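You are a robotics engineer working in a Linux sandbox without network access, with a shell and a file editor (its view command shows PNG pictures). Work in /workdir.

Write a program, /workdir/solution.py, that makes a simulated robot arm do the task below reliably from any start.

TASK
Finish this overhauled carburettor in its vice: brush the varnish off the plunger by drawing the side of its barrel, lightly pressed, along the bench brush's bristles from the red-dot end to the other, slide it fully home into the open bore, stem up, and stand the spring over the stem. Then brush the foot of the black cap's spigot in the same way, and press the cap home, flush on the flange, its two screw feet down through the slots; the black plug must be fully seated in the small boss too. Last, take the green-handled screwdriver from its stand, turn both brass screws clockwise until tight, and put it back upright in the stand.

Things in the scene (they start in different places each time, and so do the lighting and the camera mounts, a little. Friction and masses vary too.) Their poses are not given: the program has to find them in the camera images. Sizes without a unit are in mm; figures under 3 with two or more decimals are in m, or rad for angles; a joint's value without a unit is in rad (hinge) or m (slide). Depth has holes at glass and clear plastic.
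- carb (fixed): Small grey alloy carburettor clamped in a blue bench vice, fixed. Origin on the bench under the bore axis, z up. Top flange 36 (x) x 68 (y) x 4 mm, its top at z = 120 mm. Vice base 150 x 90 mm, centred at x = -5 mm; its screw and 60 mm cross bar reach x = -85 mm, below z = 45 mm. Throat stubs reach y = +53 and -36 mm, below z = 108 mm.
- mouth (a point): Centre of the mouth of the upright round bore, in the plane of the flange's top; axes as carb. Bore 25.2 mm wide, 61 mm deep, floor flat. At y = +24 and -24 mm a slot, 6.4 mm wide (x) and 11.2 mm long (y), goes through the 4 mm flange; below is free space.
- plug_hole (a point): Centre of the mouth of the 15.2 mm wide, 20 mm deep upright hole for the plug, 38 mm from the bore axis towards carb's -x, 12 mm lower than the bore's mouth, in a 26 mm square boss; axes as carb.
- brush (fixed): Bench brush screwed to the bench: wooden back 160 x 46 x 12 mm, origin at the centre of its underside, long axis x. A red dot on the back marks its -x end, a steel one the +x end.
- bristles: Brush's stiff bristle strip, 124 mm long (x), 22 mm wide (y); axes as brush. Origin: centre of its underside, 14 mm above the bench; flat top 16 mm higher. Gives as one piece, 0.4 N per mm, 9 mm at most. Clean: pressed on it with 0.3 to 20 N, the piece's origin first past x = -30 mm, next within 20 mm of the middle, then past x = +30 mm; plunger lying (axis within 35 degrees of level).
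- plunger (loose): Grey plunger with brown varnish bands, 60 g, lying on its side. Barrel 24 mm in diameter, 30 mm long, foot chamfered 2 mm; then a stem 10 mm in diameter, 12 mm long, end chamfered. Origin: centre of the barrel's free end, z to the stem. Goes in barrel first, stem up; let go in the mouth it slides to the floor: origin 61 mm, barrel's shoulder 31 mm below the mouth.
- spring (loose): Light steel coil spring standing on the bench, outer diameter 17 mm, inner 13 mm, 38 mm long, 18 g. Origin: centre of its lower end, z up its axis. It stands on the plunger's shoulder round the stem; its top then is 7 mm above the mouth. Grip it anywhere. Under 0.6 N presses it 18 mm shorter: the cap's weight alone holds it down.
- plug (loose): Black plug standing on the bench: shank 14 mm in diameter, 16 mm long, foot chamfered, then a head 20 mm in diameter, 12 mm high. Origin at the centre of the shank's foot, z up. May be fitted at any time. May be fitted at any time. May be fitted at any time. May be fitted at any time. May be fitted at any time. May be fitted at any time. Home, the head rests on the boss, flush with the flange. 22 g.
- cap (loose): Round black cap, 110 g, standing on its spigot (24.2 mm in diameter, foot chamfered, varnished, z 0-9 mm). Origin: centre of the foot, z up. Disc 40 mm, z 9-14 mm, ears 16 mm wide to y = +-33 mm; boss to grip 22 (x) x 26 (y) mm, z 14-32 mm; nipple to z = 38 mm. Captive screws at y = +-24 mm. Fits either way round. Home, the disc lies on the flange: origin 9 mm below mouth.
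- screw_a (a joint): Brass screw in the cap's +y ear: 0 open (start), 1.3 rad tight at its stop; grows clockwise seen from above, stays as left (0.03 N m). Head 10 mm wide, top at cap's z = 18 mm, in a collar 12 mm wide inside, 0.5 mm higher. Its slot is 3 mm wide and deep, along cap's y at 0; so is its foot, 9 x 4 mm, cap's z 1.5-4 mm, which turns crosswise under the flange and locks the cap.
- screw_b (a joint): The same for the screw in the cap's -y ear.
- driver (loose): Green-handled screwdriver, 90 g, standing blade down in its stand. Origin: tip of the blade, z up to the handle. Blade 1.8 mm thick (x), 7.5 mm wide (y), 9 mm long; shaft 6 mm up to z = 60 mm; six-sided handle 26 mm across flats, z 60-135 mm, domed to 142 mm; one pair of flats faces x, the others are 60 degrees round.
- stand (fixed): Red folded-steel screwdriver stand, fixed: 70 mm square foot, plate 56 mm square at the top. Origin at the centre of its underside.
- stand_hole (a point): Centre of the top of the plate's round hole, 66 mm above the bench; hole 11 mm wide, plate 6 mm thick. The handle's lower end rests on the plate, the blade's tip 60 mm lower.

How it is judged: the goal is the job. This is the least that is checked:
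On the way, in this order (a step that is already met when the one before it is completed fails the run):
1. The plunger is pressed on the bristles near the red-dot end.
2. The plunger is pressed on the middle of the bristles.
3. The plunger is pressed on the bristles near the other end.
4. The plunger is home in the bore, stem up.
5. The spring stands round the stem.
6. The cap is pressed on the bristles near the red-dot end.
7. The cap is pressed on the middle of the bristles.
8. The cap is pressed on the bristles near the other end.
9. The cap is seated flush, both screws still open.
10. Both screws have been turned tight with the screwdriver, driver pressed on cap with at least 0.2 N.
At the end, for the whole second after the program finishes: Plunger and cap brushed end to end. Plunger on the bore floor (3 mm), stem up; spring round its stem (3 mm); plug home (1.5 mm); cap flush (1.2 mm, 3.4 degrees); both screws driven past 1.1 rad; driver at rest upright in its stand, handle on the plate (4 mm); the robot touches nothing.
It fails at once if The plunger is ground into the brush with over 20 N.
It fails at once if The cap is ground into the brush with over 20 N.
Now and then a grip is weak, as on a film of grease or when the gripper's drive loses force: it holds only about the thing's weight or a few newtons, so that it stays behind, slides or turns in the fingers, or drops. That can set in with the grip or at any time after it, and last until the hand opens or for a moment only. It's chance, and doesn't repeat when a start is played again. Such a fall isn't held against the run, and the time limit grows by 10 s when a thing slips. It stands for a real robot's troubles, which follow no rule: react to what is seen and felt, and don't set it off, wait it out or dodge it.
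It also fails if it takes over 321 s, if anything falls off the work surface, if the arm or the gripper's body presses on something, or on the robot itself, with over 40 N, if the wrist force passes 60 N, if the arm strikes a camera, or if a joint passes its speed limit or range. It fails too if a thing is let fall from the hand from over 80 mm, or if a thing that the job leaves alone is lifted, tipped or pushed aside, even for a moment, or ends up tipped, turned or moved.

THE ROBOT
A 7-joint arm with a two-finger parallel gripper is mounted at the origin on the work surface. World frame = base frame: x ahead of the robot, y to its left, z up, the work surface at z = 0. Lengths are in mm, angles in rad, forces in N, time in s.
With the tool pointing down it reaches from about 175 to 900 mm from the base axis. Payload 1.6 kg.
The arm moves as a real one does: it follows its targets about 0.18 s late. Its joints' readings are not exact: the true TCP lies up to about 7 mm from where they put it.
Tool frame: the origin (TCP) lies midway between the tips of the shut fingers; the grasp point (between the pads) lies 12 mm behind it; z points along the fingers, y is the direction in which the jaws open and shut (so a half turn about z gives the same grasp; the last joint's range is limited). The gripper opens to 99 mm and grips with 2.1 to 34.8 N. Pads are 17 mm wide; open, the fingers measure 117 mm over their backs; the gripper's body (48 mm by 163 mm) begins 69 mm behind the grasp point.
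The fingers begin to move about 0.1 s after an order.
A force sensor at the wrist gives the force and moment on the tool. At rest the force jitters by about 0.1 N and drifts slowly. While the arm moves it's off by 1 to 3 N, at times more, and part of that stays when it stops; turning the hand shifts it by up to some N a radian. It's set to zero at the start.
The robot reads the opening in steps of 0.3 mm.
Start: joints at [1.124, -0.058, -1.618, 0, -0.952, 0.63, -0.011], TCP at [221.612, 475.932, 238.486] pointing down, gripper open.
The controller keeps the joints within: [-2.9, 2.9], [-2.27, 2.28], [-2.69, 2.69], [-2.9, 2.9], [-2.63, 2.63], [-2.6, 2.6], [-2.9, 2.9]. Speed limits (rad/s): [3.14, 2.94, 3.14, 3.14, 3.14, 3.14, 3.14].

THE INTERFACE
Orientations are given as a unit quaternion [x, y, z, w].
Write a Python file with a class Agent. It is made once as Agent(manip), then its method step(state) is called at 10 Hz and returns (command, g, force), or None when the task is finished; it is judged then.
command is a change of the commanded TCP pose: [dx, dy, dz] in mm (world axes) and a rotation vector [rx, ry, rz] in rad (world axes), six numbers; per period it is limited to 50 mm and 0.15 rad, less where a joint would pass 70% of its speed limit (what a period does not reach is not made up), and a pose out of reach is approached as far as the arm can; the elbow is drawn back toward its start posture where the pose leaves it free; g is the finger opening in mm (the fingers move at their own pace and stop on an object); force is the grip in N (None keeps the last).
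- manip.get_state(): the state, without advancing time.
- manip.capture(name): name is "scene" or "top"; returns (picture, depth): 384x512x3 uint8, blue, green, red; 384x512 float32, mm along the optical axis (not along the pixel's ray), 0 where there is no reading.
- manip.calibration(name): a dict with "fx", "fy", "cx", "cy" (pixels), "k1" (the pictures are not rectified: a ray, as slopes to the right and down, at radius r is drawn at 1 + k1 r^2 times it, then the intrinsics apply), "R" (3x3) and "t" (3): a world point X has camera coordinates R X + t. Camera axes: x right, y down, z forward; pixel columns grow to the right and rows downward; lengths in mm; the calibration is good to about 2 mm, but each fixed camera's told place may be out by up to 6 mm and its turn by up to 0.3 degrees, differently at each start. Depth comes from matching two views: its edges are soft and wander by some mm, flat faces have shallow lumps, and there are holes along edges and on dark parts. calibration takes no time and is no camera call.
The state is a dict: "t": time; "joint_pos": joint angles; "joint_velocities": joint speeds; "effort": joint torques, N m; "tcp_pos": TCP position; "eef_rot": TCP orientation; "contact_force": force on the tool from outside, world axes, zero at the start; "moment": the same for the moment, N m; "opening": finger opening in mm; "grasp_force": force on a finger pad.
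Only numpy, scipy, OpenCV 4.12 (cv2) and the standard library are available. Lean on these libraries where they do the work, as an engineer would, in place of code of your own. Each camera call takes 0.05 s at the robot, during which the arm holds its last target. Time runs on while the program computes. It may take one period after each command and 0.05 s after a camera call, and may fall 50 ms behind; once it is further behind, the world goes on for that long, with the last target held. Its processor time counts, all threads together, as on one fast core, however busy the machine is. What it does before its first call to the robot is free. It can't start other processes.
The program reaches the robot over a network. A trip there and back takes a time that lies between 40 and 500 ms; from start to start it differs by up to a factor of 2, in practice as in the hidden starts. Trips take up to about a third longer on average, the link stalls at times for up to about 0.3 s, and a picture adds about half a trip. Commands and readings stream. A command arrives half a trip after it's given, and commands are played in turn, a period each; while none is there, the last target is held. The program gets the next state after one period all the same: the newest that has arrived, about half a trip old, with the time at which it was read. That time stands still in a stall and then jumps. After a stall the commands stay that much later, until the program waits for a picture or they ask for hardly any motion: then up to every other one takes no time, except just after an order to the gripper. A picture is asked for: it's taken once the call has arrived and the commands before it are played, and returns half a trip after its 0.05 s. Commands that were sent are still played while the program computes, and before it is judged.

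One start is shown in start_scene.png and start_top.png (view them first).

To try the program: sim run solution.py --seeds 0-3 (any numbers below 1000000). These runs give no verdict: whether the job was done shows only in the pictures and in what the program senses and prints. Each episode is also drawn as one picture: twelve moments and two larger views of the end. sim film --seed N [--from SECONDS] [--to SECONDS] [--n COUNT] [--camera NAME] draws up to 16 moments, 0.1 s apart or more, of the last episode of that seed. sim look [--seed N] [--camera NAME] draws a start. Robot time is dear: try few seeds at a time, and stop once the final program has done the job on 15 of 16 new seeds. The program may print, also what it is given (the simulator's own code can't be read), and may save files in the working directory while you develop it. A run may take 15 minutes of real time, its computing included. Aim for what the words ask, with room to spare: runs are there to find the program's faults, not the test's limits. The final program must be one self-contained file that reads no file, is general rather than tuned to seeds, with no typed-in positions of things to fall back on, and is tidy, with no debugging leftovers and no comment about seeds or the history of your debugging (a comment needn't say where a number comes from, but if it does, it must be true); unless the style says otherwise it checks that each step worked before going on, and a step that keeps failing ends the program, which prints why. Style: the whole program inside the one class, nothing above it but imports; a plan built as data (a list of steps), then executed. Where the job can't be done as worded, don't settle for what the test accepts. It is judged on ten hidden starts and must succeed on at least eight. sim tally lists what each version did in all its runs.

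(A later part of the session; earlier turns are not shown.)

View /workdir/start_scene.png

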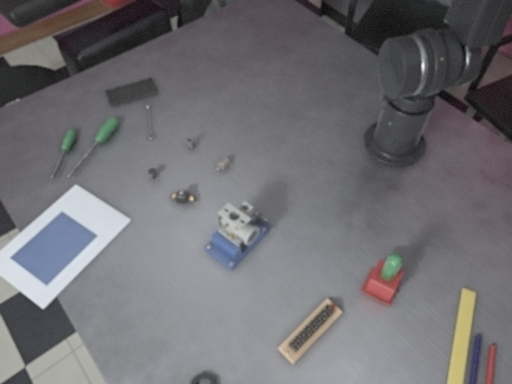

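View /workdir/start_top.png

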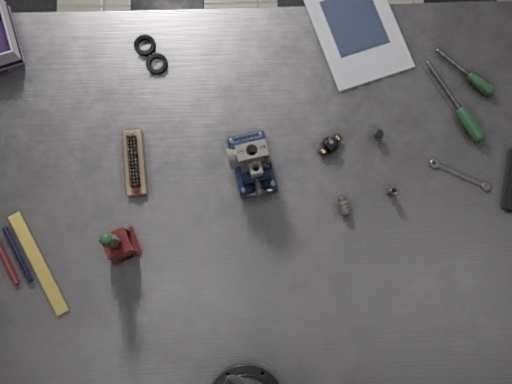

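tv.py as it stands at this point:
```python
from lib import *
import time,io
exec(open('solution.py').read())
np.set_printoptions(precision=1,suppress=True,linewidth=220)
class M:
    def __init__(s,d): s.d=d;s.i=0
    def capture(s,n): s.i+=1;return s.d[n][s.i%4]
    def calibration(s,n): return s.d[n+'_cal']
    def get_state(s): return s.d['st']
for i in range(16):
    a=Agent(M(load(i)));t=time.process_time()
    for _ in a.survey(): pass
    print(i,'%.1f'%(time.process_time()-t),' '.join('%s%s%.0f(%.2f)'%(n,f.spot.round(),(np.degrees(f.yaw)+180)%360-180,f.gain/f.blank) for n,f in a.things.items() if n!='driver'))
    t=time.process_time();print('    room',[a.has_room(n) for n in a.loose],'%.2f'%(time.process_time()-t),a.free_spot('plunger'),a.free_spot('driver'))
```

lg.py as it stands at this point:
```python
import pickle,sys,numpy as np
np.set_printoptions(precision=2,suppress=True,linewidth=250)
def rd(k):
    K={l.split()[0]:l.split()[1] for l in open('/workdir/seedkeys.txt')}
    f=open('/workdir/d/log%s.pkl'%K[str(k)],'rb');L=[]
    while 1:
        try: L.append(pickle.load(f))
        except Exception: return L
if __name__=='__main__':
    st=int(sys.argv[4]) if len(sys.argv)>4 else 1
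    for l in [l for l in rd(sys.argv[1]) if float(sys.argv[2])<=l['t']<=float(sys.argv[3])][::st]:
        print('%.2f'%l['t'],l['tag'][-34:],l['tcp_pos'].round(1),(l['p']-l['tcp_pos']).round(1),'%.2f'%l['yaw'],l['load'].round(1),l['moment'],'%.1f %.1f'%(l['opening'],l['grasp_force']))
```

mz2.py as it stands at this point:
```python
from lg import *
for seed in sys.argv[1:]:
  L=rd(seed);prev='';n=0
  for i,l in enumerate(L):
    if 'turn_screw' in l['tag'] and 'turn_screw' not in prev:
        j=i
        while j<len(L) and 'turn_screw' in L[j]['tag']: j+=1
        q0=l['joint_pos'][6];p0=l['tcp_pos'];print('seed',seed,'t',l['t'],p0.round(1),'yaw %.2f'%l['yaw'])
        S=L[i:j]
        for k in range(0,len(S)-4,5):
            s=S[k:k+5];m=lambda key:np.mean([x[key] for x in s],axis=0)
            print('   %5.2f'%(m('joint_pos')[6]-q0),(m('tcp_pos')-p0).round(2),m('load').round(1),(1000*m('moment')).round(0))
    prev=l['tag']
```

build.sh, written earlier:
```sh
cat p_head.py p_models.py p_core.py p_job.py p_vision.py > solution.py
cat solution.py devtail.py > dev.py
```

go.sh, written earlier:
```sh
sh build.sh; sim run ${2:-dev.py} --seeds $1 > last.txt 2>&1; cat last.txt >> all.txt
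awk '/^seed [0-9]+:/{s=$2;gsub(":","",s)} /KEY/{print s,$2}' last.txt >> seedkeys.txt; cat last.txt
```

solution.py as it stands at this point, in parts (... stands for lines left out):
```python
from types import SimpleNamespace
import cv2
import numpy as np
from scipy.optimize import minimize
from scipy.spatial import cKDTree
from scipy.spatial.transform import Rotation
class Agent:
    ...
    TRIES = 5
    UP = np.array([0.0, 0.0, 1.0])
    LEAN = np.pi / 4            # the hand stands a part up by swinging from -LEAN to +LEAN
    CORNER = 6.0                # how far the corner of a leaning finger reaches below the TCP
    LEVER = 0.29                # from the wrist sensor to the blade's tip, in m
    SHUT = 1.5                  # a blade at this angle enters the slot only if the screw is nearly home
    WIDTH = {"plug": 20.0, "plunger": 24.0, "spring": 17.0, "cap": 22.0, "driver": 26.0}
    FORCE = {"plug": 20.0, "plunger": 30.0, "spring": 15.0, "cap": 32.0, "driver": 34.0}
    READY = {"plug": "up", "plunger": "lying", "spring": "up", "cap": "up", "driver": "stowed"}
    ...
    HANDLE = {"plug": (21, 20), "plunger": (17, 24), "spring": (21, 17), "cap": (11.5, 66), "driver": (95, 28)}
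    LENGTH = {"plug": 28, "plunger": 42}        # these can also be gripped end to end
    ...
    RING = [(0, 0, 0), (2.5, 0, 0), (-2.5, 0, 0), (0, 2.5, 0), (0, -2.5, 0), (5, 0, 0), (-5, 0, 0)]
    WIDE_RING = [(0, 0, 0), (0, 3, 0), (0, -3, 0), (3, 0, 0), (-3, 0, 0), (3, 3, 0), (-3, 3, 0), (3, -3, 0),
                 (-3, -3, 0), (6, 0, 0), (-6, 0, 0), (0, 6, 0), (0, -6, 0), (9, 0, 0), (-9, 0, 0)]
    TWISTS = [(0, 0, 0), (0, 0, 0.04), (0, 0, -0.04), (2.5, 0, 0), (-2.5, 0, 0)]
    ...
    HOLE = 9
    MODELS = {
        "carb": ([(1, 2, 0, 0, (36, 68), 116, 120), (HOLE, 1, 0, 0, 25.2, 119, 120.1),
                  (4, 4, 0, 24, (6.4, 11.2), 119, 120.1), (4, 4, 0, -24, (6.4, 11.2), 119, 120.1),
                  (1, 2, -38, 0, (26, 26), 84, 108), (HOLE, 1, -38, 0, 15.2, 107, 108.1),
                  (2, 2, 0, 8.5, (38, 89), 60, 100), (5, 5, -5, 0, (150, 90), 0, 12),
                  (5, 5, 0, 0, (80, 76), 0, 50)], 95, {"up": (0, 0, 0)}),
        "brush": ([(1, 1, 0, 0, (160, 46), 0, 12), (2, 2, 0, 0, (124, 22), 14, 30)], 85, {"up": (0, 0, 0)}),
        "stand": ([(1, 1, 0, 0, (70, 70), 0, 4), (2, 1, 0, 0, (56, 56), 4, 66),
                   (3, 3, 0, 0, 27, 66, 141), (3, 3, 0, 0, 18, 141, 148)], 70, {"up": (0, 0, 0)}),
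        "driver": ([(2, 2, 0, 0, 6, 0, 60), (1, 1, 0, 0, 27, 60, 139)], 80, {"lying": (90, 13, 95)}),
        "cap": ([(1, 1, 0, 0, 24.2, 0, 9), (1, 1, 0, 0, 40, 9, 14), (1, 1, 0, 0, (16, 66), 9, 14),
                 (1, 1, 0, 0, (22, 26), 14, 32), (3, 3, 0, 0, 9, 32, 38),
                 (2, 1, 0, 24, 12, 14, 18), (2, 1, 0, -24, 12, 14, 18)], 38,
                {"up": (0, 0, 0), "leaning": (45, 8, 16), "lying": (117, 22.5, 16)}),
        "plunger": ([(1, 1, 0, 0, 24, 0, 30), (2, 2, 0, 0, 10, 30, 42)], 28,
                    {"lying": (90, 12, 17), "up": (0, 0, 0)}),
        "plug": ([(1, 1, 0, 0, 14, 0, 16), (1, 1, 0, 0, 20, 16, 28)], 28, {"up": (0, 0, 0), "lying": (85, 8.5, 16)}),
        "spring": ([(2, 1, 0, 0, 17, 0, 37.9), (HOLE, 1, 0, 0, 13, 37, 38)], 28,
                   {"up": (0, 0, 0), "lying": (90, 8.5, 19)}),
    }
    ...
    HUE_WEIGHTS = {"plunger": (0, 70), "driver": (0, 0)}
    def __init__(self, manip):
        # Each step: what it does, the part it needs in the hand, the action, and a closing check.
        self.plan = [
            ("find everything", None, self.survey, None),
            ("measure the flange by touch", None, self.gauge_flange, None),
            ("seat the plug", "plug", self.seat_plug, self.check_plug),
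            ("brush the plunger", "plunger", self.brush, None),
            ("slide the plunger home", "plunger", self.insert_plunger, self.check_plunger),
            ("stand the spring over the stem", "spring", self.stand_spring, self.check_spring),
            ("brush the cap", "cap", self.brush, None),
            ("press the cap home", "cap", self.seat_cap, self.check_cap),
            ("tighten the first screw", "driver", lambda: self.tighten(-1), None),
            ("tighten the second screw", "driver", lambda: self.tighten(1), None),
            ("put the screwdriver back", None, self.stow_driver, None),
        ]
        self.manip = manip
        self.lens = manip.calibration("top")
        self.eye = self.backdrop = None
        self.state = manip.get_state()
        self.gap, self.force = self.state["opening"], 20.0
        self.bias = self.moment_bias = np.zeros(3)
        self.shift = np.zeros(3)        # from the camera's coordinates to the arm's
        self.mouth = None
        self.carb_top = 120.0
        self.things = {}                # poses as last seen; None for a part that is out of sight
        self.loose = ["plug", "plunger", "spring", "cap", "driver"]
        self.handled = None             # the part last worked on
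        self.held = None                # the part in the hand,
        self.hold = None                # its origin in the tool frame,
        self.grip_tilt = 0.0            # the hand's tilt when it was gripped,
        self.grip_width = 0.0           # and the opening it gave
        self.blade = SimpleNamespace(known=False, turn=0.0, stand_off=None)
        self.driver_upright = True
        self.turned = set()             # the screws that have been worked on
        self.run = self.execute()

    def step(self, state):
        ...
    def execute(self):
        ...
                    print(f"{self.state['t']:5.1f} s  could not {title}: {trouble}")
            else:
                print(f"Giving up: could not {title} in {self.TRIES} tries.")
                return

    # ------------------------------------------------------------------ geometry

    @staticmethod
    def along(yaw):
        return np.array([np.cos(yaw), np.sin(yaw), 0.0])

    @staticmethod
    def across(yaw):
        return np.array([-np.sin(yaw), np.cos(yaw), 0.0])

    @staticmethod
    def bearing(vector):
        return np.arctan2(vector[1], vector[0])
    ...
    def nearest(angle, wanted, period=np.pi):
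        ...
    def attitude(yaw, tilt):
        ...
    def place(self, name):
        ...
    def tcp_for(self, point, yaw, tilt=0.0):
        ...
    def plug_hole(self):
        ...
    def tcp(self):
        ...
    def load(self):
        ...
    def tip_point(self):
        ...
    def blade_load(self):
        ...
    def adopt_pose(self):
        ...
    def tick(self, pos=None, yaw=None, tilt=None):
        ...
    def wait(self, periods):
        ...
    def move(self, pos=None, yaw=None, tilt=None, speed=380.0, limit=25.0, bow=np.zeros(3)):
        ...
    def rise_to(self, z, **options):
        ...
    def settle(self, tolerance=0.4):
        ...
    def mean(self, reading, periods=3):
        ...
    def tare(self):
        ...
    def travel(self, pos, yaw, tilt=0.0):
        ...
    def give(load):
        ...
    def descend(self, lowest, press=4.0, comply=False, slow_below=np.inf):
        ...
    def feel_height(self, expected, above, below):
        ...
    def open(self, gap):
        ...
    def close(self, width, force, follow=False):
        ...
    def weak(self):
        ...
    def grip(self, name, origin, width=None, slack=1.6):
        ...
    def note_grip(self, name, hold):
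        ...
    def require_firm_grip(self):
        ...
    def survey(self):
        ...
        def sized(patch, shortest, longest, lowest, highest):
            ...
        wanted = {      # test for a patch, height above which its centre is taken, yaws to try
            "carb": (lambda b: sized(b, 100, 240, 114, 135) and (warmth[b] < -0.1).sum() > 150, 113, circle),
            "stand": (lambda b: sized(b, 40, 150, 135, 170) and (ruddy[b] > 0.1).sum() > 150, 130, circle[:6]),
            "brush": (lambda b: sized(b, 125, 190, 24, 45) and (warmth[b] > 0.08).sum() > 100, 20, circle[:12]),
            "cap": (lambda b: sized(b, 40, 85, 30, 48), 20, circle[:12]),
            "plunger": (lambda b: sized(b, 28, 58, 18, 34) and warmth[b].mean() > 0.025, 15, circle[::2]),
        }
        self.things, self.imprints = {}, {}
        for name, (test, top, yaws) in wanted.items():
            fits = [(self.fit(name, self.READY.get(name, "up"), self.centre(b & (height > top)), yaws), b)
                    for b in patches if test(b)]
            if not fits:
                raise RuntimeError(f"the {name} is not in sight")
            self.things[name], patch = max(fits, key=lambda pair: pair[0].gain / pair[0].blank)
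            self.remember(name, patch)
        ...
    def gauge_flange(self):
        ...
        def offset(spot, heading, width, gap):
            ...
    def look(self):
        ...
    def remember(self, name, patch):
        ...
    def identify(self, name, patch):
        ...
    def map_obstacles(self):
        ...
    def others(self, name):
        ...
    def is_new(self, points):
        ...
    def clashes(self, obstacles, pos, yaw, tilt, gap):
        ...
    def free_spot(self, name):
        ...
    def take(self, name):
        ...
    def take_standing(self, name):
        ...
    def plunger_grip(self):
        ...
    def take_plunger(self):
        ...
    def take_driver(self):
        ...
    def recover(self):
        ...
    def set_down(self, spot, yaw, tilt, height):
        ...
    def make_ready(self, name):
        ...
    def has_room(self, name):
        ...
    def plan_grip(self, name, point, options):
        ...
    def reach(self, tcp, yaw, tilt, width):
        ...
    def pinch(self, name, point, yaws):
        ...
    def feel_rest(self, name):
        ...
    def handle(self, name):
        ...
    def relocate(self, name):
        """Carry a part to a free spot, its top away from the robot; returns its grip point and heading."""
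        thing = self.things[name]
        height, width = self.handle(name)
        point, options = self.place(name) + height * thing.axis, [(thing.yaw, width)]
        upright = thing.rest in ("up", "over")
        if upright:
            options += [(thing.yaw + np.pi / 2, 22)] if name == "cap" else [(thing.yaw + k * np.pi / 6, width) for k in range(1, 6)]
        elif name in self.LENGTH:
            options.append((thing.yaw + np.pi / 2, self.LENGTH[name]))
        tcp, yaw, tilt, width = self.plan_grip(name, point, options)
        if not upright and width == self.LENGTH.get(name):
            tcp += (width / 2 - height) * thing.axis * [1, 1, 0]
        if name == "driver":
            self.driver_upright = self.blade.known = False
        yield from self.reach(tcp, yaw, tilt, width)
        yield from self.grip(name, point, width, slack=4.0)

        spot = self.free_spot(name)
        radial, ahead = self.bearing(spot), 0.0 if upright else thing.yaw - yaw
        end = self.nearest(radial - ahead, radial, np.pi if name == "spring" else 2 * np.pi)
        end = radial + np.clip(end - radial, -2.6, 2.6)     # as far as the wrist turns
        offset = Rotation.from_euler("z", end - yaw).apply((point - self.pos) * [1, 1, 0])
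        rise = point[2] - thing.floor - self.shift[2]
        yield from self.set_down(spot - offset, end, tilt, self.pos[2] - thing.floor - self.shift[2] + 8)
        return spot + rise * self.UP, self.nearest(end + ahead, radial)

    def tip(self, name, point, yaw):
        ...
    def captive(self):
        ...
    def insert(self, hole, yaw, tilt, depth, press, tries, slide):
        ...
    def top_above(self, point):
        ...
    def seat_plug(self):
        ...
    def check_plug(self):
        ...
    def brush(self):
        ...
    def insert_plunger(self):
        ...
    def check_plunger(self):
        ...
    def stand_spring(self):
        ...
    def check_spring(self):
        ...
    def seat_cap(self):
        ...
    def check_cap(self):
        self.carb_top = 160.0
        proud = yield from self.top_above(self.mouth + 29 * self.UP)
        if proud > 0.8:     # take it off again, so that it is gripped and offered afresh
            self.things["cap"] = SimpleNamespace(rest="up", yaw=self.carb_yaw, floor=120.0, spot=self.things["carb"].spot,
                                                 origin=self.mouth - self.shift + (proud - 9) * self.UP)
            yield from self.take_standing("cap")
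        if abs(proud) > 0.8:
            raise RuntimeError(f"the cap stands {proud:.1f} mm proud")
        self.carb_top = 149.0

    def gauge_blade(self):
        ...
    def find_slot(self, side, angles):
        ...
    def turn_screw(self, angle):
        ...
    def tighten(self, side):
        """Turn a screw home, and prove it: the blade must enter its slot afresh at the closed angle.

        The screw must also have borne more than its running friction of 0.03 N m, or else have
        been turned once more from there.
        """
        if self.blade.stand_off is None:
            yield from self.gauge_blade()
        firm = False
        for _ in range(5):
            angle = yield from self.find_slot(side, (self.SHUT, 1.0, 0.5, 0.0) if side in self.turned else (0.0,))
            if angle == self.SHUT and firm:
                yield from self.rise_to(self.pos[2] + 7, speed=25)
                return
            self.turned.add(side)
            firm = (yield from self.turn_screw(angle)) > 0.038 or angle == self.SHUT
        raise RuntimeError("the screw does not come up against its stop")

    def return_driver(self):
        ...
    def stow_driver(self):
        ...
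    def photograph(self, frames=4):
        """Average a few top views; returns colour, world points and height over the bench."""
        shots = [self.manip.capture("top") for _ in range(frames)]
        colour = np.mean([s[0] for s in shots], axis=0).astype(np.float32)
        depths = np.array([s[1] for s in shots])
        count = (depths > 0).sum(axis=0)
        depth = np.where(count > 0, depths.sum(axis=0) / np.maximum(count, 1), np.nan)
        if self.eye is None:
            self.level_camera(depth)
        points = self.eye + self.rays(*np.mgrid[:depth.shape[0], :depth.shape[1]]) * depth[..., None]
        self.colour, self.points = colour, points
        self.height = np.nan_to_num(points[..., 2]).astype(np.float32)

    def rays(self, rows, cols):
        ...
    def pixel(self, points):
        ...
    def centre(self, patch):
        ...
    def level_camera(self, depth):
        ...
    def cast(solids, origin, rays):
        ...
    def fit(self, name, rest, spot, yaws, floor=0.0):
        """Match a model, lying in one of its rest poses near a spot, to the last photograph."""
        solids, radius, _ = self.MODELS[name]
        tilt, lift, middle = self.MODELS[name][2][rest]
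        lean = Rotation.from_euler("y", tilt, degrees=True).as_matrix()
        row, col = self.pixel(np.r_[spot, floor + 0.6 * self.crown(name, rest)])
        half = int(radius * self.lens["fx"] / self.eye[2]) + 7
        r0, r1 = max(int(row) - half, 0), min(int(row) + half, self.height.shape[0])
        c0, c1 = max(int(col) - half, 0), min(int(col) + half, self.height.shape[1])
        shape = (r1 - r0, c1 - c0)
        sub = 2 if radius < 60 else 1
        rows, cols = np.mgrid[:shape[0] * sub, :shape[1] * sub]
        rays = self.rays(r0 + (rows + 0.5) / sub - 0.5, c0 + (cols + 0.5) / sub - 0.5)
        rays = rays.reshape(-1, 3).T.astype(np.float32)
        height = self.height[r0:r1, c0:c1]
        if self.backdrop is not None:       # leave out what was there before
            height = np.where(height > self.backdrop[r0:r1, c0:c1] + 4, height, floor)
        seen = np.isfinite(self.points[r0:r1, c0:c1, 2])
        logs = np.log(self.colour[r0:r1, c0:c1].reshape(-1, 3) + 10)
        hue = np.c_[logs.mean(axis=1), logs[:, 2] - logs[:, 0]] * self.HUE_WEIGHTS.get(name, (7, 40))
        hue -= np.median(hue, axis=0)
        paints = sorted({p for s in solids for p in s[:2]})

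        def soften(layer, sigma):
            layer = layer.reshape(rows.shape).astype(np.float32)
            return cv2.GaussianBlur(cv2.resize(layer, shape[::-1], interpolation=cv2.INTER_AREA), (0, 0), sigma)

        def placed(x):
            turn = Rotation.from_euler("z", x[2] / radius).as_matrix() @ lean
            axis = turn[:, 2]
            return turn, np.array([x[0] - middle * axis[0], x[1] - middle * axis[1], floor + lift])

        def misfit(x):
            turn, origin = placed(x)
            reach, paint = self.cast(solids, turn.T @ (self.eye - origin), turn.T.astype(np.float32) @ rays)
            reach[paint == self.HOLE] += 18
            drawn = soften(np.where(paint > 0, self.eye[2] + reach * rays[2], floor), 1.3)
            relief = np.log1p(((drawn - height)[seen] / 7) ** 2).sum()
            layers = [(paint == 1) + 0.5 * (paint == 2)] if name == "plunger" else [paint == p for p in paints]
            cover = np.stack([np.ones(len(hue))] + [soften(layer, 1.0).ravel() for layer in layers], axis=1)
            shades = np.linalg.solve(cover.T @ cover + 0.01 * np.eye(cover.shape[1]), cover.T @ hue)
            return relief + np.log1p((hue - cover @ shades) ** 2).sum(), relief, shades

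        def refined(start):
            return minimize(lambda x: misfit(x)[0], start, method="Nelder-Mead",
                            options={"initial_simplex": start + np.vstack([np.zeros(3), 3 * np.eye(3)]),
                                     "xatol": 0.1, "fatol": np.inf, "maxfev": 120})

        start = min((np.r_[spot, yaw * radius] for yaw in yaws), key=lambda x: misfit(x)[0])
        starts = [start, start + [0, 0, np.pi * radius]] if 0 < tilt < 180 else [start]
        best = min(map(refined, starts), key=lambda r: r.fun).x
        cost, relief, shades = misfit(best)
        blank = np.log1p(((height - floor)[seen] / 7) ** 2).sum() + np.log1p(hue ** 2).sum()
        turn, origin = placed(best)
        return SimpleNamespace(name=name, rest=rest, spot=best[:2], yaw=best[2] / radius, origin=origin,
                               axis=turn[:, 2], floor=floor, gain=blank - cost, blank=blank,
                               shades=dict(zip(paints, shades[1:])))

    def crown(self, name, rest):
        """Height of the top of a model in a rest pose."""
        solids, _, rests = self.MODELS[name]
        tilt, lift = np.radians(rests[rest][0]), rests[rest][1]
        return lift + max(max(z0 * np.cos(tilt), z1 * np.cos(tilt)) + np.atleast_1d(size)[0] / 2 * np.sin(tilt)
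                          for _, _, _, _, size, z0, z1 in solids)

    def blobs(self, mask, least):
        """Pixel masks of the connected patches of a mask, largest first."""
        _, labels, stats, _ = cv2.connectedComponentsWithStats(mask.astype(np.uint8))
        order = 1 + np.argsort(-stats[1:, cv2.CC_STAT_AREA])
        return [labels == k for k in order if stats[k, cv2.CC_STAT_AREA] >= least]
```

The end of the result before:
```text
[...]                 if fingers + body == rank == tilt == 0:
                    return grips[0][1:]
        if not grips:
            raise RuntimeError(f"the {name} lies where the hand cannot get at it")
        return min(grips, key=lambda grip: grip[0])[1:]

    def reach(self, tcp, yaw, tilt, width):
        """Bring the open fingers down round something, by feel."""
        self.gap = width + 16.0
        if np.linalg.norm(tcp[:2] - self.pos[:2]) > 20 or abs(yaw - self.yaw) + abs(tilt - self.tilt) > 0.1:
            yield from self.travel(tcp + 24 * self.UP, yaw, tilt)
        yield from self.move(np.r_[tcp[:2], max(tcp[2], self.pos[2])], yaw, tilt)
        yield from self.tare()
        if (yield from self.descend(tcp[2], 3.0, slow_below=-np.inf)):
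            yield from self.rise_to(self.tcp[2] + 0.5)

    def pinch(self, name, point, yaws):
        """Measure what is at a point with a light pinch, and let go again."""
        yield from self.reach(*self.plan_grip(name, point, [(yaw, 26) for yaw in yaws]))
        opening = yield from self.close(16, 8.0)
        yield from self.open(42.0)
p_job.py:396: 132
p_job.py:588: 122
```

```bash
cd /workdir && python3 - <<'E'
s=open('p_vision.py').read()
s=s.replace('''        solids, radius, _ = self.MODELS[name]
        tilt, lift, middle = self.MODELS[name][2][rest]
''','''        solids, radius, rests = self.MODELS[name]
        tilt, lift, middle = rests[rest]
''')
s=s.replace(".sum(), relief, shades",".sum()").replace('minimize(lambda x: misfit(x)[0], start','minimize(misfit, start').replace("key=lambda x: misfit(x)[0])","key=misfit)")
s=s.replace('''        best = min(map(refined, starts), key=lambda r: r.fun).x
        cost, relief, shades = misfit(best)
''','''        best = min(map(refined, starts), key=lambda result: result.fun)
''')
s=s.replace('''        turn, origin = placed(best)
        return SimpleNamespace(name=name, rest=rest, spot=best[:2], yaw=best[2] / radius, origin=origin,
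                               axis=turn[:, 2], floor=floor, gain=blank - cost, blank=blank,
                               shades=dict(zip(paints, shades[1:])))
''','''        turn, origin = placed(best.x)
        return SimpleNamespace(rest=rest, spot=best.x[:2], yaw=best.x[2] / radius, origin=origin,
                               axis=turn[:, 2], floor=floor, gain=blank - best.fun, blank=blank)
''')
s=s.replace('"""Average a few top views; returns colour, world points and height over the bench."""','"""Average a few top views into colours, world points and heights over the bench."""')
s=s.replace("    def blobs(self, mask, least):","    @staticmethod\n    def blobs(mask, least):")
open('p_vision.py','w').write(s)
s=open('p_job.py').read()
s=s.replace('''            options += [(thing.yaw + np.pi / 2, 22)] if name == "cap" else [(thing.yaw + k * np.pi / 6, width) for k in range(1, 6)]
''','''            others = [(np.pi / 2, 22)] if name == "cap" else [(k * np.pi / 6, width) for k in range(1, 6)]
            options += [(thing.yaw + turn, size) for turn, size in others]
''')
s=s.replace('''            self.things["cap"] = SimpleNamespace(rest="up", yaw=self.carb_yaw, floor=120.0, spot=self.things["carb"].spot,
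                                                 origin=self.mouth - self.shift + (proud - 9) * self.UP)
''','''            foot = self.mouth - self.shift + (proud - 9) * self.UP
            self.things["cap"] = SimpleNamespace(rest="up", yaw=self.carb_yaw, floor=120.0, spot=foot[:2], origin=foot)
''')
s=s.replace('''        firm = False
''','''        if side in self.turned and not self.blade.known:    # learn how the blade lies where the angle is sure
            yield from self.find_slot(-side, (1.3 if -side in self.turned else 0.0,))
        firm = False
''')
open('p_job.py','w').write(s)
s=open('p_core.py').read()
s=s.replace("        self.things = {}                # poses as last seen; None for a part that is out of sight\n","        self.things = {}                # poses as last seen; None for a part that is out of sight\n        self.imprints = {}              # and their outlines\n")
open('p_core.py','w').write(s)
s=open('p_job.py').read()
s=s.replace("        self.things, self.imprints = {}, {}\n","        self.things = {}\n")
open('p_job.py','w').write(s)
E
grep -n "\.name\b\|\.shades" p_*.py; sh build.sh; awk 'length>120{print FILENAME":"FNR": "length}' solution.py; python3 -m pyflakes solution.py; python3 tv.py 2>&1 | tail -5; sh go.sh 107-110 | grep -v "close\|height err\|insert\|captive"
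```

```text
    room [True, True, True, True, True] 0.02 [444.7 204.2   0. ] [432.7 192.2   0. ]
14 0.3 carb[550.   8.]17(0.49) stand[359. 300.]65(0.56) brush[556. 268.]6(0.63) cap[ 471. -375.]37(0.47) plunger[ 405. -220.]-25(0.77) plug[ 558. -186.]4(0.43) spring[ 586. -334.]2(0.36)
    room [True, True, True, True, True] 0.02 [443.  165.1   0. ] [443.  165.1   0. ]
15 0.3 carb[547.  43.]-20(0.55) stand[365. 318.]20(0.62) brush[560. 247.]-4(0.65) cap[ 479. -356.]23(0.63) plunger[ 420. -236.]12(0.81) plug[ 593. -311.]1(0.45) spring[ 560. -192.]3(0.35)
    room [True, True, True, True, True] 0.02 [472.6 -92.2   0. ] [472.6 -92.2   0. ]
seed 107: ran (228.53 s, 0.18 s of it while the program computed)
  peaks (forces smoothed over 0.04 s; joint_speed as a share of its limit): {'wrist_N': 11.8, 'joint_speed': 0.57}
  printed:
    KEY 51194
      0.7 s  done: find everything
       shift [3.5 3.3 3.3] dyaw 0.25 mouth [544.9  14.2 123.3] standyaw 74
     20.4 s  done: measure the flange by touch
     43.0 s  done: seat the plug
     62.0 s  done: brush the plunger
     75.9 s  done: slide the plunger home
     96.6 s  done: stand the spring over the stem
    116.8 s  done: brush the cap
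    130.3 s  done: press the cap home
       163.9 blade [-0.73  0.   85.  ] 3.37
       167.7 slot 0.0 {'known': True, 'turn': 0.0, 'stand_off': np.float64(3.3716807327491356)} [0.1 0.4 5.9]
       torque 0.063 [-0.69  1.16]
       178.6 slot 1.5 {'known': True, 'turn': 0.0, 'stand_off': np.float64(3.3716807327491356)} [0.4 0.4 6. ]
    179.1 s  done: tighten the first screw
       184.4 slot 0.0 {'known': True, 'turn': 0.0, 'stand_off': np.float64(3.3716807327491356)} [0.1 0.4 6. ]
       torque 0.063 [-0.89  1.51]
       208.6 slot 1.5 {'known': True, 'turn': 0.0, 'stand_off': np.float64(3.3716807327491356)} [0.  1.3 6. ]
    209.1 s  done: tighten the second screw
       227.2 look [('driver', 'stowed', array([0.]), 0, 0)]
    227.2 s  done: put the screwdriver back
seed 108: ran (207.87 s, 0.18 s of it while the program computed)
  peaks (forces smoothed over 0.04 s; joint_speed as a share of its limit): {'wrist_N': 13.4, 'joint_speed': 0.56}
  printed:
    KEY 56262
      0.7 s  done: find everything
       shift [-2.4  4.5  3.4] dyaw 0.33 mouth [558.2  29.  123.4] standyaw 3
     19.7 s  done: measure the flange by touch
     42.2 s  done: seat the plug
     60.8 s  done: brush the plunger
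     73.1 s  done: slide the plunger home
     94.3 s  done: stand the spring over the stem
    114.3 s  done: brush the cap
    128.0 s  done: press the cap home
       156.1 blade [-0.64  0.   85.  ] 3.42
       160.0 slot 0.0 {'known': True, 'turn': 0.0, 'stand_off': np.float64(3.4241952013415853)} [0.2 0.3 6. ]
       torque 0.058 [-0.13  0.59]
       171.0 slot 1.5 {'known': True, 'turn': 0.0, 'stand_off': np.float64(3.4241952013415853)} [0.4 0.2 6. ]
    171.5 s  done: tighten the first screw
       177.0 slot 0.0 {'known': True, 'turn': 0.0, 'stand_off': np.float64(3.4241952013415853)} [0.1 0.3 6.1]
       torque 0.064 [-0.23  0.82]
       188.0 slot 1.5 {'known': True, 'turn': 0.0, 'stand_off': np.float64(3.4241952013415853)} [0.3 0.3 6. ]
    188.5 s  done: tighten the second screw
       206.5 look [('driver', 'stowed', array([0.]), 0, 0)]
    206.5 s  done: put the screwdriver back
seed 109: ran (304.55 s, 0.21 s of it while the program computed)
  peaks (forces smoothed over 0.04 s; joint_speed as a share of its limit): {'wrist_N': 17.03, 'joint_speed': 0.63}
  printed:
    KEY 6293
      0.7 s  done: find everything
       shift [2.6 6.2 3.4] dyaw 0.83 mouth [537.8  48.9 123.4] standyaw 1
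     19.9 s  done: measure the flange by touch
     43.4 s  done: seat the plug
     62.4 s  done: brush the plunger
     75.4 s  done: slide the plunger home
     96.7 s  done: stand the spring over the stem
    116.6 s  done: brush the cap
    129.8 s  done: press the cap home
       156.2 blade [-1.17  0.   85.  ] 2.37
    205.7 s  could not tighten the first screw: the blade does not find the slot
       223.8 look [('driver', 'stowed', array([0.]), 0, 0)]
       249.6 blade [-0.69  0.   85.  ] 2.37
       257.0 slot 0.0 {'known': True, 'turn': -1.0471975511965976, 'stand_off': np.float64(2.368378557727762)} [0.3 0.2 5.9]
       torque 0.055 [-0.28  1.41]
       268.1 slot 1.5 {'known': True, 'turn': -1.0471975511965976, 'stand_off': np.float64(2.368378557727762)} [0.1 0.4 5.9]
    268.6 s  done: tighten the first screw
       273.9 slot 0.0 {'known': True, 'turn': -1.0471975511965976, 'stand_off': np.float64(2.368378557727762)} [0.3 0.3 6. ]
       torque 0.045 [0.62 1.07]
       284.9 slot 1.5 {'known': True, 'turn': -1.0471975511965976, 'stand_off': np.float64(2.368378557727762)} [0.1 0.3 6. ]
    285.4 s  done: tighten the second screw
       303.2 look [('driver', 'stowed', array([0.]), 0, 0)]
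    303.2 s  done: put the screwdriver back
seed 110: ran (209.18 s, 0.17 s of it while the program computed)
  peaks (forces smoothed over 0.04 s; joint_speed as a share of its limit): {'wrist_N': 18.1, 'joint_speed': 0.56}
  printed:
    KEY 27546
      0.9 s  done: find everything
       shift [7.3 1.1 3.4] dyaw -0.42 mouth [563.2  17.6 123.4] standyaw 77
     19.8 s  done: measure the flange by touch
     43.4 s  done: seat the plug
     62.6 s  done: brush the plunger
     75.7 s  done: slide the plunger home
     96.5 s  done: stand the spring over the stem
    115.8 s  done: brush the cap
    129.2 s  done: press the cap home
       157.1 blade [-0.55  0.   85.  ] 3.5
       161.0 slot 0.0 {'known': True, 'turn': 0.0, 'stand_off': np.float64(3.4954270729189685)} [0.2 0.2 5.9]
       torque 0.079 [-0.51  1.09]
       172.1 slot 1.5 {'known': True, 'turn': 0.0, 'stand_off': np.float64(3.4954270729189685)} [0.5 0.3 6. ]
    172.6 s  done: tighten the first screw
       178.1 slot 0.0 {'known': True, 'turn': 0.0, 'stand_off': np.float64(3.4954270729189685)} [0.2 0.2 6. ]
       torque 0.075 [-0.56  1.39]
       189.3 slot 1.5 {'known': True, 'turn': 0.0, 'stand_off': np.float64(3.4954270729189685)} [0.4 0.3 6. ]
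    189.8 s  done: tighten the second screw
       207.8 look [('driver', 'stowed', array([0.]), 0, 0)]
    207.8 s  done: put the screwdriver back
seed 107 drawn, picture: /workdir/pics/film_59_107.png
seed 108 drawn, picture: /workdir/pics/film_59_108.png
seed 109 drawn, picture: /workdir/pics/film_59_109.png
seed 110 drawn, picture: /workdir/pics/film_59_110.png
4 run
```

```bash
cd /workdir && cat > pk.py <<'E'
from lg import *
from scipy.spatial.transform import Rotation as R
L=rd(sys.argv[1]);prev=L[0]
for l in L:
    if prev['tag'].endswith('find_slot/descend') and not l['tag'].endswith('find_slot/descend'):
        print('%.1f'%l['t'],prev['tcp_pos'].round(2),'yaw %.2f'%prev['yaw'],prev['load'].round(1),prev['moment'],prev['opening'],prev['grasp_force'])
    prev=l
E
python3 pk.py 107; python3 pk.py 109; grep -A90 "seed 109" last.txt | grep "close 28"; python3 mz2.py 107; python3 lg.py 109 146 157 | grep "gauge_blade/gauge_blade \[" | cut -c1-140 | awk 'NR%2==0'
```

```text
167.7 [549.69  -9.73 214.19] yaw 1.76 [-1.4  0.2  8.4] [ 0.04  0.41 -0.03] 26.112 34.00288659860962
178.6 [549.06  -9.16 214.3 ] yaw 0.26 [-0.9 -0.1  7.2] [0.03 0.21 0.  ] 26.112 34.00019823850016
184.4 [540.4   37.39 214.35] yaw 1.76 [-0.9 -0.   6. ] [ 0.03  0.25 -0.03] 26.112 33.99927012869739
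195.3 [539.67  37.92 216.62] yaw 0.26 [-0.5 -0.2  6.7] [-0.04  0.12 -0.  ] 26.112 33.99913890956668
198.2 [539.89  37.67 216.79] yaw 0.76 [-0.5  0.3  6.1] [ 0.09  0.17 -0.02] 26.112 34.00099770267843
201.3 [540.11  37.42 216.87] yaw 1.26 [-0.4  0.2  6.6] [ 0.09  0.23 -0.02] 26.112 34.00064012632356
204.1 [540.38  37.39 217.06] yaw 1.76 [-0.6  0.2  6. ] [ 0.02  0.25 -0.02] 26.112 33.999699448031606
208.6 [539.46  38.82 214.35] yaw 0.26 [-0.5 -0.1  6.3] [ 0.01  0.18 -0.01] 26.112 33.999711554643
159.0 [534.86  25.28 218.31] yaw 1.44 [-1.   0.4  6.4] [0.07 0.28 0.01] 25.84 34.00271082529798
162.9 [533.92  24.81 215.56] yaw 0.40 [-1.3  0.6  8.2] [0.09 0.37 0.  ] 25.84 34.0014666627394
167.5 [535.88  24.62 218.24] yaw 2.49 [-0.6 -0.4  6.6] [-0.07  0.21  0.01] 25.84 34.00100764876697
170.9 [533.87  25.42 218.25] yaw 1.44 [-1.4 -0.   6.9] [0.01 0.38 0.02] 25.84 34.00470987602603
173.3 [535.82  25.15 218.32] yaw 1.44 [-0.8  0.2  6.4] [0.04 0.24 0.01] 25.84 34.00218702969141
177.2 [532.83  24.93 215.66] yaw 0.40 [-0.9  0.7  6.7] [0.09 0.31 0.01] 25.84 34.00086543231737
179.6 [534.79  24.77 218.3 ] yaw 0.40 [-0.7  0.3  6.8] [0.01 0.2  0.01] 25.84 34.00030267308466
184.3 [534.93  24.71 218.25] yaw 2.49 [-0.7 -0.8  7. ] [-0.08  0.26 -0.02] 25.84 34.00190400250722
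186.9 [536.81  24.52 218.26] yaw 2.49 [-0.6 -0.7  6.8] [-0.08  0.18 -0.01] 25.84 34.0005276032025
190.2 [532.94  25.55 218.26] yaw 1.44 [-1.4 -0.1  6.8] [0.   0.36 0.01] 25.84 34.00426773936488
192.9 [536.7   25.   218.33] yaw 1.44 [-1.1 -0.1  6.3] [-0.    0.25  0.  ] 25.84 34.00186574086547
196.1 [531.94  25.   218.19] yaw 0.40 [-1.1 -0.5  6.5] [-0.14  0.31  0.01] 25.84 33.999880841583945
198.7 [535.67  24.66 218.53] yaw 0.40 [-0.8  0.3  6.9] [ 0.02  0.22 -0.  ] 25.84 34.00040768261533
203.1 [533.95  24.8  218.25] yaw 2.49 [-0.9 -0.4  7. ] [-0.13  0.31 -0.  ] 25.84 34.00310765777249
205.7 [537.71  24.43 218.26] yaw 2.49 [-0.8 -0.4  6.9] [-0.09  0.27  0.  ] 25.84 34.001643704250455
252.9 [534.94  25.74 216.98] yaw 1.44 [-1.1  0.   6.9] [0.01 0.29 0.01] 25.84 34.0007268829504
257.0 [534.33  25.04 214.31] yaw 0.40 [-1.   0.4  7.3] [0.06 0.31 0.01] 25.84 33.997063146089204
268.1 [534.57  26.01 214.29] yaw -1.10 [-1.3 -0.1  7.6] [-0.02  0.38 -0.02] 25.84 33.98975751420949
273.9 [540.41  72.69 214.34] yaw 0.40 [-1.1  0.3  6.9] [ 0.02  0.27 -0.  ] 25.84 33.995538844610564
284.9 [540.6   73.56 214.39] yaw -1.10 [-1.  -0.2  6.1] [-0.06  0.29 -0.01] 25.84 33.989825924509205
       135.3 close 28.0 -> 29.1  f 8/8.0 yaw -29 d [-0.   0.1 -0. ] [0.1 0.3 0.2]
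       139.1 close 28.0 -> 26.4  f 34/34.0 yaw 61 d [-0.1 -0.  -0.1] [ 0.1  0.1 -0.3]
       228.6 close 28.0 -> 29.4  f 8/8.0 yaw -29 d [ 0. -0. -0.] [ 0.1 -0.2  0.2]
       232.3 close 28.0 -> 25.8  f 34/34.0 yaw 61 d [-0.1 -0.  -0.1] [ 0.3 -0.1 -0. ]
       134.7 close 28.0 -> 28.8  f 8/8.0 yaw -13 d [-0.1  0.1 -0. ] [0.1 0.2 0.5]
       138.5 close 28.0 -> 26.9  f 34/34.0 yaw 77 d [-0.2 -0.  -0.1] [ 0.   0.1 -0.2]
seed 107 t 167.675 [549.7  -9.7 214.2] yaw 1.76
    0.00 [-0.  0.  0.] [-1.5  0.3  8.4] [ 41. 407. -31.]
    0.00 [-0.07  0.03  0.  ] [-1.3  0.2  8.4] [ 21. 352. -23.]
    0.08 [-0.12  0.05 -0.04] [-0.7  0.1  9.3] [  3. 218. -22.]
    0.38 [-0.24  0.06 -0.07] [-0.6  0.2 10.1] [ 12. 183. -20.]
    0.69 [-0.43  0.09 -0.1 ] [-0.6 -0.  10.5] [-25. 147.  10.]
    1.01 [-0.62  0.24 -0.12] [-0.6  0.1 11. ] [  2. 135.   5.]
    1.33 [-0.75  0.41 -0.14] [-0.7  0.1 11.5] [-16. 125.  14.]
    1.64 [-0.85  0.59 -0.15] [-0.7  0.1 12. ] [-32. 123.  20.]
    1.96 [-0.83  0.82 -0.17] [-0.4  0.3 11.9] [67. 43. 44.]
    2.14 [-0.62  1.06 -0.16] [-0.2  0.7 12. ] [149. -58.  56.]
    2.15 [-0.64  1.17 -0.17] [-0.2  0.4 12.1] [ 91. -40.  55.]
    2.12 [-0.7   1.22 -0.18] [-0.2  0.1 12. ] [ 35. -22.  50.]
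    1.78 [-0.79  1.2  -0.21] [-0.3 -0.4 12. ] [-76. -36.  11.]
    1.51 [-0.83  1.14 -0.17] [-0.1 -0.4 11. ] [-111.  -54.  -13.]
    1.50 [-1.53  1.17  3.01] [-0.3 -0.1  0.1] [-30. -26.  -6.]
    1.50 [-0.99  1.15  6.21] [-0.2  0.2 -0.2] [-10.  11.  -6.]
seed 107 t 184.375 [540.4  37.4 214.3] yaw 1.76
    0.00 [-0.    0.   -0.04] [-1.   0.1  6.8] [ 24. 271. -35.]
    0.00 [ 0.    0.04 -0.19] [-1.1  0.1  9.2] [ 17. 318. -36.]
    0.10 [ 0.    0.08 -0.23] [-0.8 -0.   9.9] [ -8. 206. -17.]
    0.38 [-0.06  0.05 -0.24] [-0.7 -0.2 10.1] [  6. 153. -12.]
    0.67 [-0.24  0.13 -0.27] [-0.4 -0.  11. ] [ -1. 129.  13.]
    0.99 [-0.47  0.29 -0.29] [-0.7  0.1 11.5] [ 49. 158.  11.]
    1.31 [-0.65  0.51 -0.3 ] [-0.9  0.1 11.8] [ 73. 148.  18.]
    1.62 [-0.8   0.79 -0.31] [-1.  -0.1 12.2] [ 63. 137.  28.]
    1.94 [-0.84  1.09 -0.32] [-0.9  0.1 12.2] [87. 81. 43.]
    2.14 [-0.69  1.4  -0.32] [-0.3  0.5 12. ] [175. -77.  51.]
    2.15 [-0.72  1.53 -0.33] [-0.3  0.2 12.3] [ 99. -58.  59.]
    2.11 [-0.79  1.57 -0.34] [-0.3 -0.2 12.4] [ 22. -12.  48.]
    1.74 [-0.94  1.52 -0.39] [-0.4 -0.6 12.6] [-135.   -4.    4.]
    1.51 [-1.01  1.48 -0.3 ] [-0.2 -0.6 10.6] [-98. -62. -16.]
    1.50 [-1.71  1.44  3.54] [-0.4 -0.3  0. ] [-16.   1.  -8.]
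    1.50 [-1.14  1.46  6.18] [-0.5 -0.1  0.2] [-10.   1.  -3.]
146.11 tighten/gauge_blade/gauge_blade [532.7   8.8 205.3] [0.2 1.2 0. ] -1.70 [-0.2 -0.   0.2] [-0.   -0.01 -0.02] 25.8 34.0
146.31 tighten/gauge_blade/gauge_blade [532.7   9.4 205.2] [0.2 0.9 0.2] -1.70 [-0.1  0.  -0. ] [-0.   -0.01 -0.03] 25.8 34.0
146.51 tighten/gauge_blade/gauge_blade [532.6   9.9 205.1] [0.3 0.7 0.3] -1.70 [-0.  -0.1 -0. ] [ 0.01 -0.   -0.02] 25.8 34.0
146.71 tighten/gauge_blade/gauge_blade [532.7  10.3 205.1] [0.3 0.7 0.3] -1.70 [ 0.2 -0.  -0.1] [ 0.01 -0.01 -0.02] 25.8 34.0
146.91 tighten/gauge_blade/gauge_blade [532.9  10.7 205.2] [0.2 0.7 0.1] -1.70 [ 0.1 -0.3  0. ] [ 0.   -0.02 -0.04] 25.8 34.0
147.11 tighten/gauge_blade/gauge_blade [533.   11.1 205.3] [0.1 0.7 0.1] -1.70 [ 0.1 -0.1 -0. ] [ 0.01 -0.01 -0.02] 25.8 34.0
147.31 tighten/gauge_blade/gauge_blade [533.   11.4 205.3] [0.1 0.7 0.1] -1.70 [ 0.2 -0.1  0.1] [ 0.01 -0.01 -0.03] 25.8 34.0
147.51 tighten/gauge_blade/gauge_blade [533.   11.8 205.3] [0.1 0.7 0. ] -1.70 [ 0.1 -0.1  0.1] [-0.    0.   -0.01] 25.8 34.0
147.70 tighten/gauge_blade/gauge_blade [533.1  12.1 205.3] [0.1 0.7 0. ] -1.70 [ 0.2 -0.1 -0.1] [ 0.01 -0.01 -0.02] 25.8 34.0
147.90 tighten/gauge_blade/gauge_blade [533.1  12.5 205.3] [0.2 0.7 0. ] -1.70 [ 0.1 -0.1  0.1] [ 0.01 -0.01 -0.02] 25.8 34.0
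148.10 tighten/gauge_blade/gauge_blade [533.1  12.8 205.3] [0.2 0.7 0. ] -1.70 [ 0.1 -0.1  0.1] [-0.   -0.01 -0.02] 25.8 34.0
148.31 tighten/gauge_blade/gauge_blade [533.2  13.2 205.3] [0.2 0.7 0. ] -1.70 [ 0.2 -0.1  0.1] [-0.    0.   -0.02] 25.8 34.0
148.51 tighten/gauge_blade/gauge_blade [533.2  13.6 205.3] [0.2 0.7 0. ] -1.70 [ 0.2  0.  -0. ] [ 0.01  0.   -0.03] 25.8 34.0
148.71 tighten/gauge_blade/gauge_blade [533.3  13.9 205.3] [0.2 0.7 0. ] -1.70 [ 0.1 -0.   0.1] [ 0.01 -0.   -0.02] 25.8 34.0
148.91 tighten/gauge_blade/gauge_blade [533.3  14.3 205.3] [-0. -1.  0.] -1.70 [ 0.1 -0.3 -0.1] [-0.09  0.   -0.02] 25.8 34.0
153.41 tighten/gauge_blade/gauge_blade [532.6   8.7 205.3] [0.1 0.4 0. ] 1.44 [ 0.1 -0.1  0.1] [-0.01 -0.01  0.01] 25.8 34.0
153.61 tighten/gauge_blade/gauge_blade [532.6   8.6 205.3] [0.2 0.8 0. ] 1.44 [-0.  -0.1  0.1] [-0.   -0.01  0.02] 25.8 34.0
153.81 tighten/gauge_blade/gauge_blade [532.6   8.8 205.3] [0.2 0.9 0. ] 1.44 [ 0.1 -0.1 -0.1] [-0.   -0.01  0.03] 25.8 34.0
154.01 tighten/gauge_blade/gauge_blade [532.6   9.4 205.3] [0.3 0.7 0. ] 1.44 [ 0.2 -0.2  0. ] [-0.   -0.02  0.02] 25.8 34.0
154.21 tighten/gauge_blade/gauge_blade [532.6   9.8 205.3] [0.3 0.6 0. ] 1.44 [ 0.1 -0.2 -0. ] [ 0.   -0.01  0.02] 25.8 34.0
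154.41 tighten/gauge_blade/gauge_blade [532.6  10.2 205.2] [0.4 0.6 0.2] 1.44 [-0.  -0.   0.1] [-0.01 -0.01  0.01] 25.8 34.0
154.61 tighten/gauge_blade/gauge_blade [532.7  10.6 205.2] [0.3 0.6 0.1] 1.44 [-0.1  0.1  0. ] [ 0.   -0.01  0.  ] 25.8 34.0
154.81 tighten/gauge_blade/gauge_blade [532.8  10.9 205.3] [0.2 0.6 0.1] 1.44 [ 0.   0.1 -0. ] [-0.   -0.01  0.02] 25.8 34.0
155.01 tighten/gauge_blade/gauge_blade [532.9  11.3 205.3] [0.2 0.6 0.1] 1.44 [-0.   0.1 -0.2] [-0.   -0.    0.01] 25.8 34.0
155.21 tighten/gauge_blade/gauge_blade [532.9  11.6 205.3] [0.2 0.6 0.1] 1.44 [-0.1 -0.1 -0. ] [ 0.   -0.01  0.02] 25.8 34.0
155.41 tighten/gauge_blade/gauge_blade [533.   12.  205.3] [0.2 0.7 0.1] 1.44 [-0.  -0.2 -0.1] [-0.06  0.02  0.02] 25.8 34.0
```

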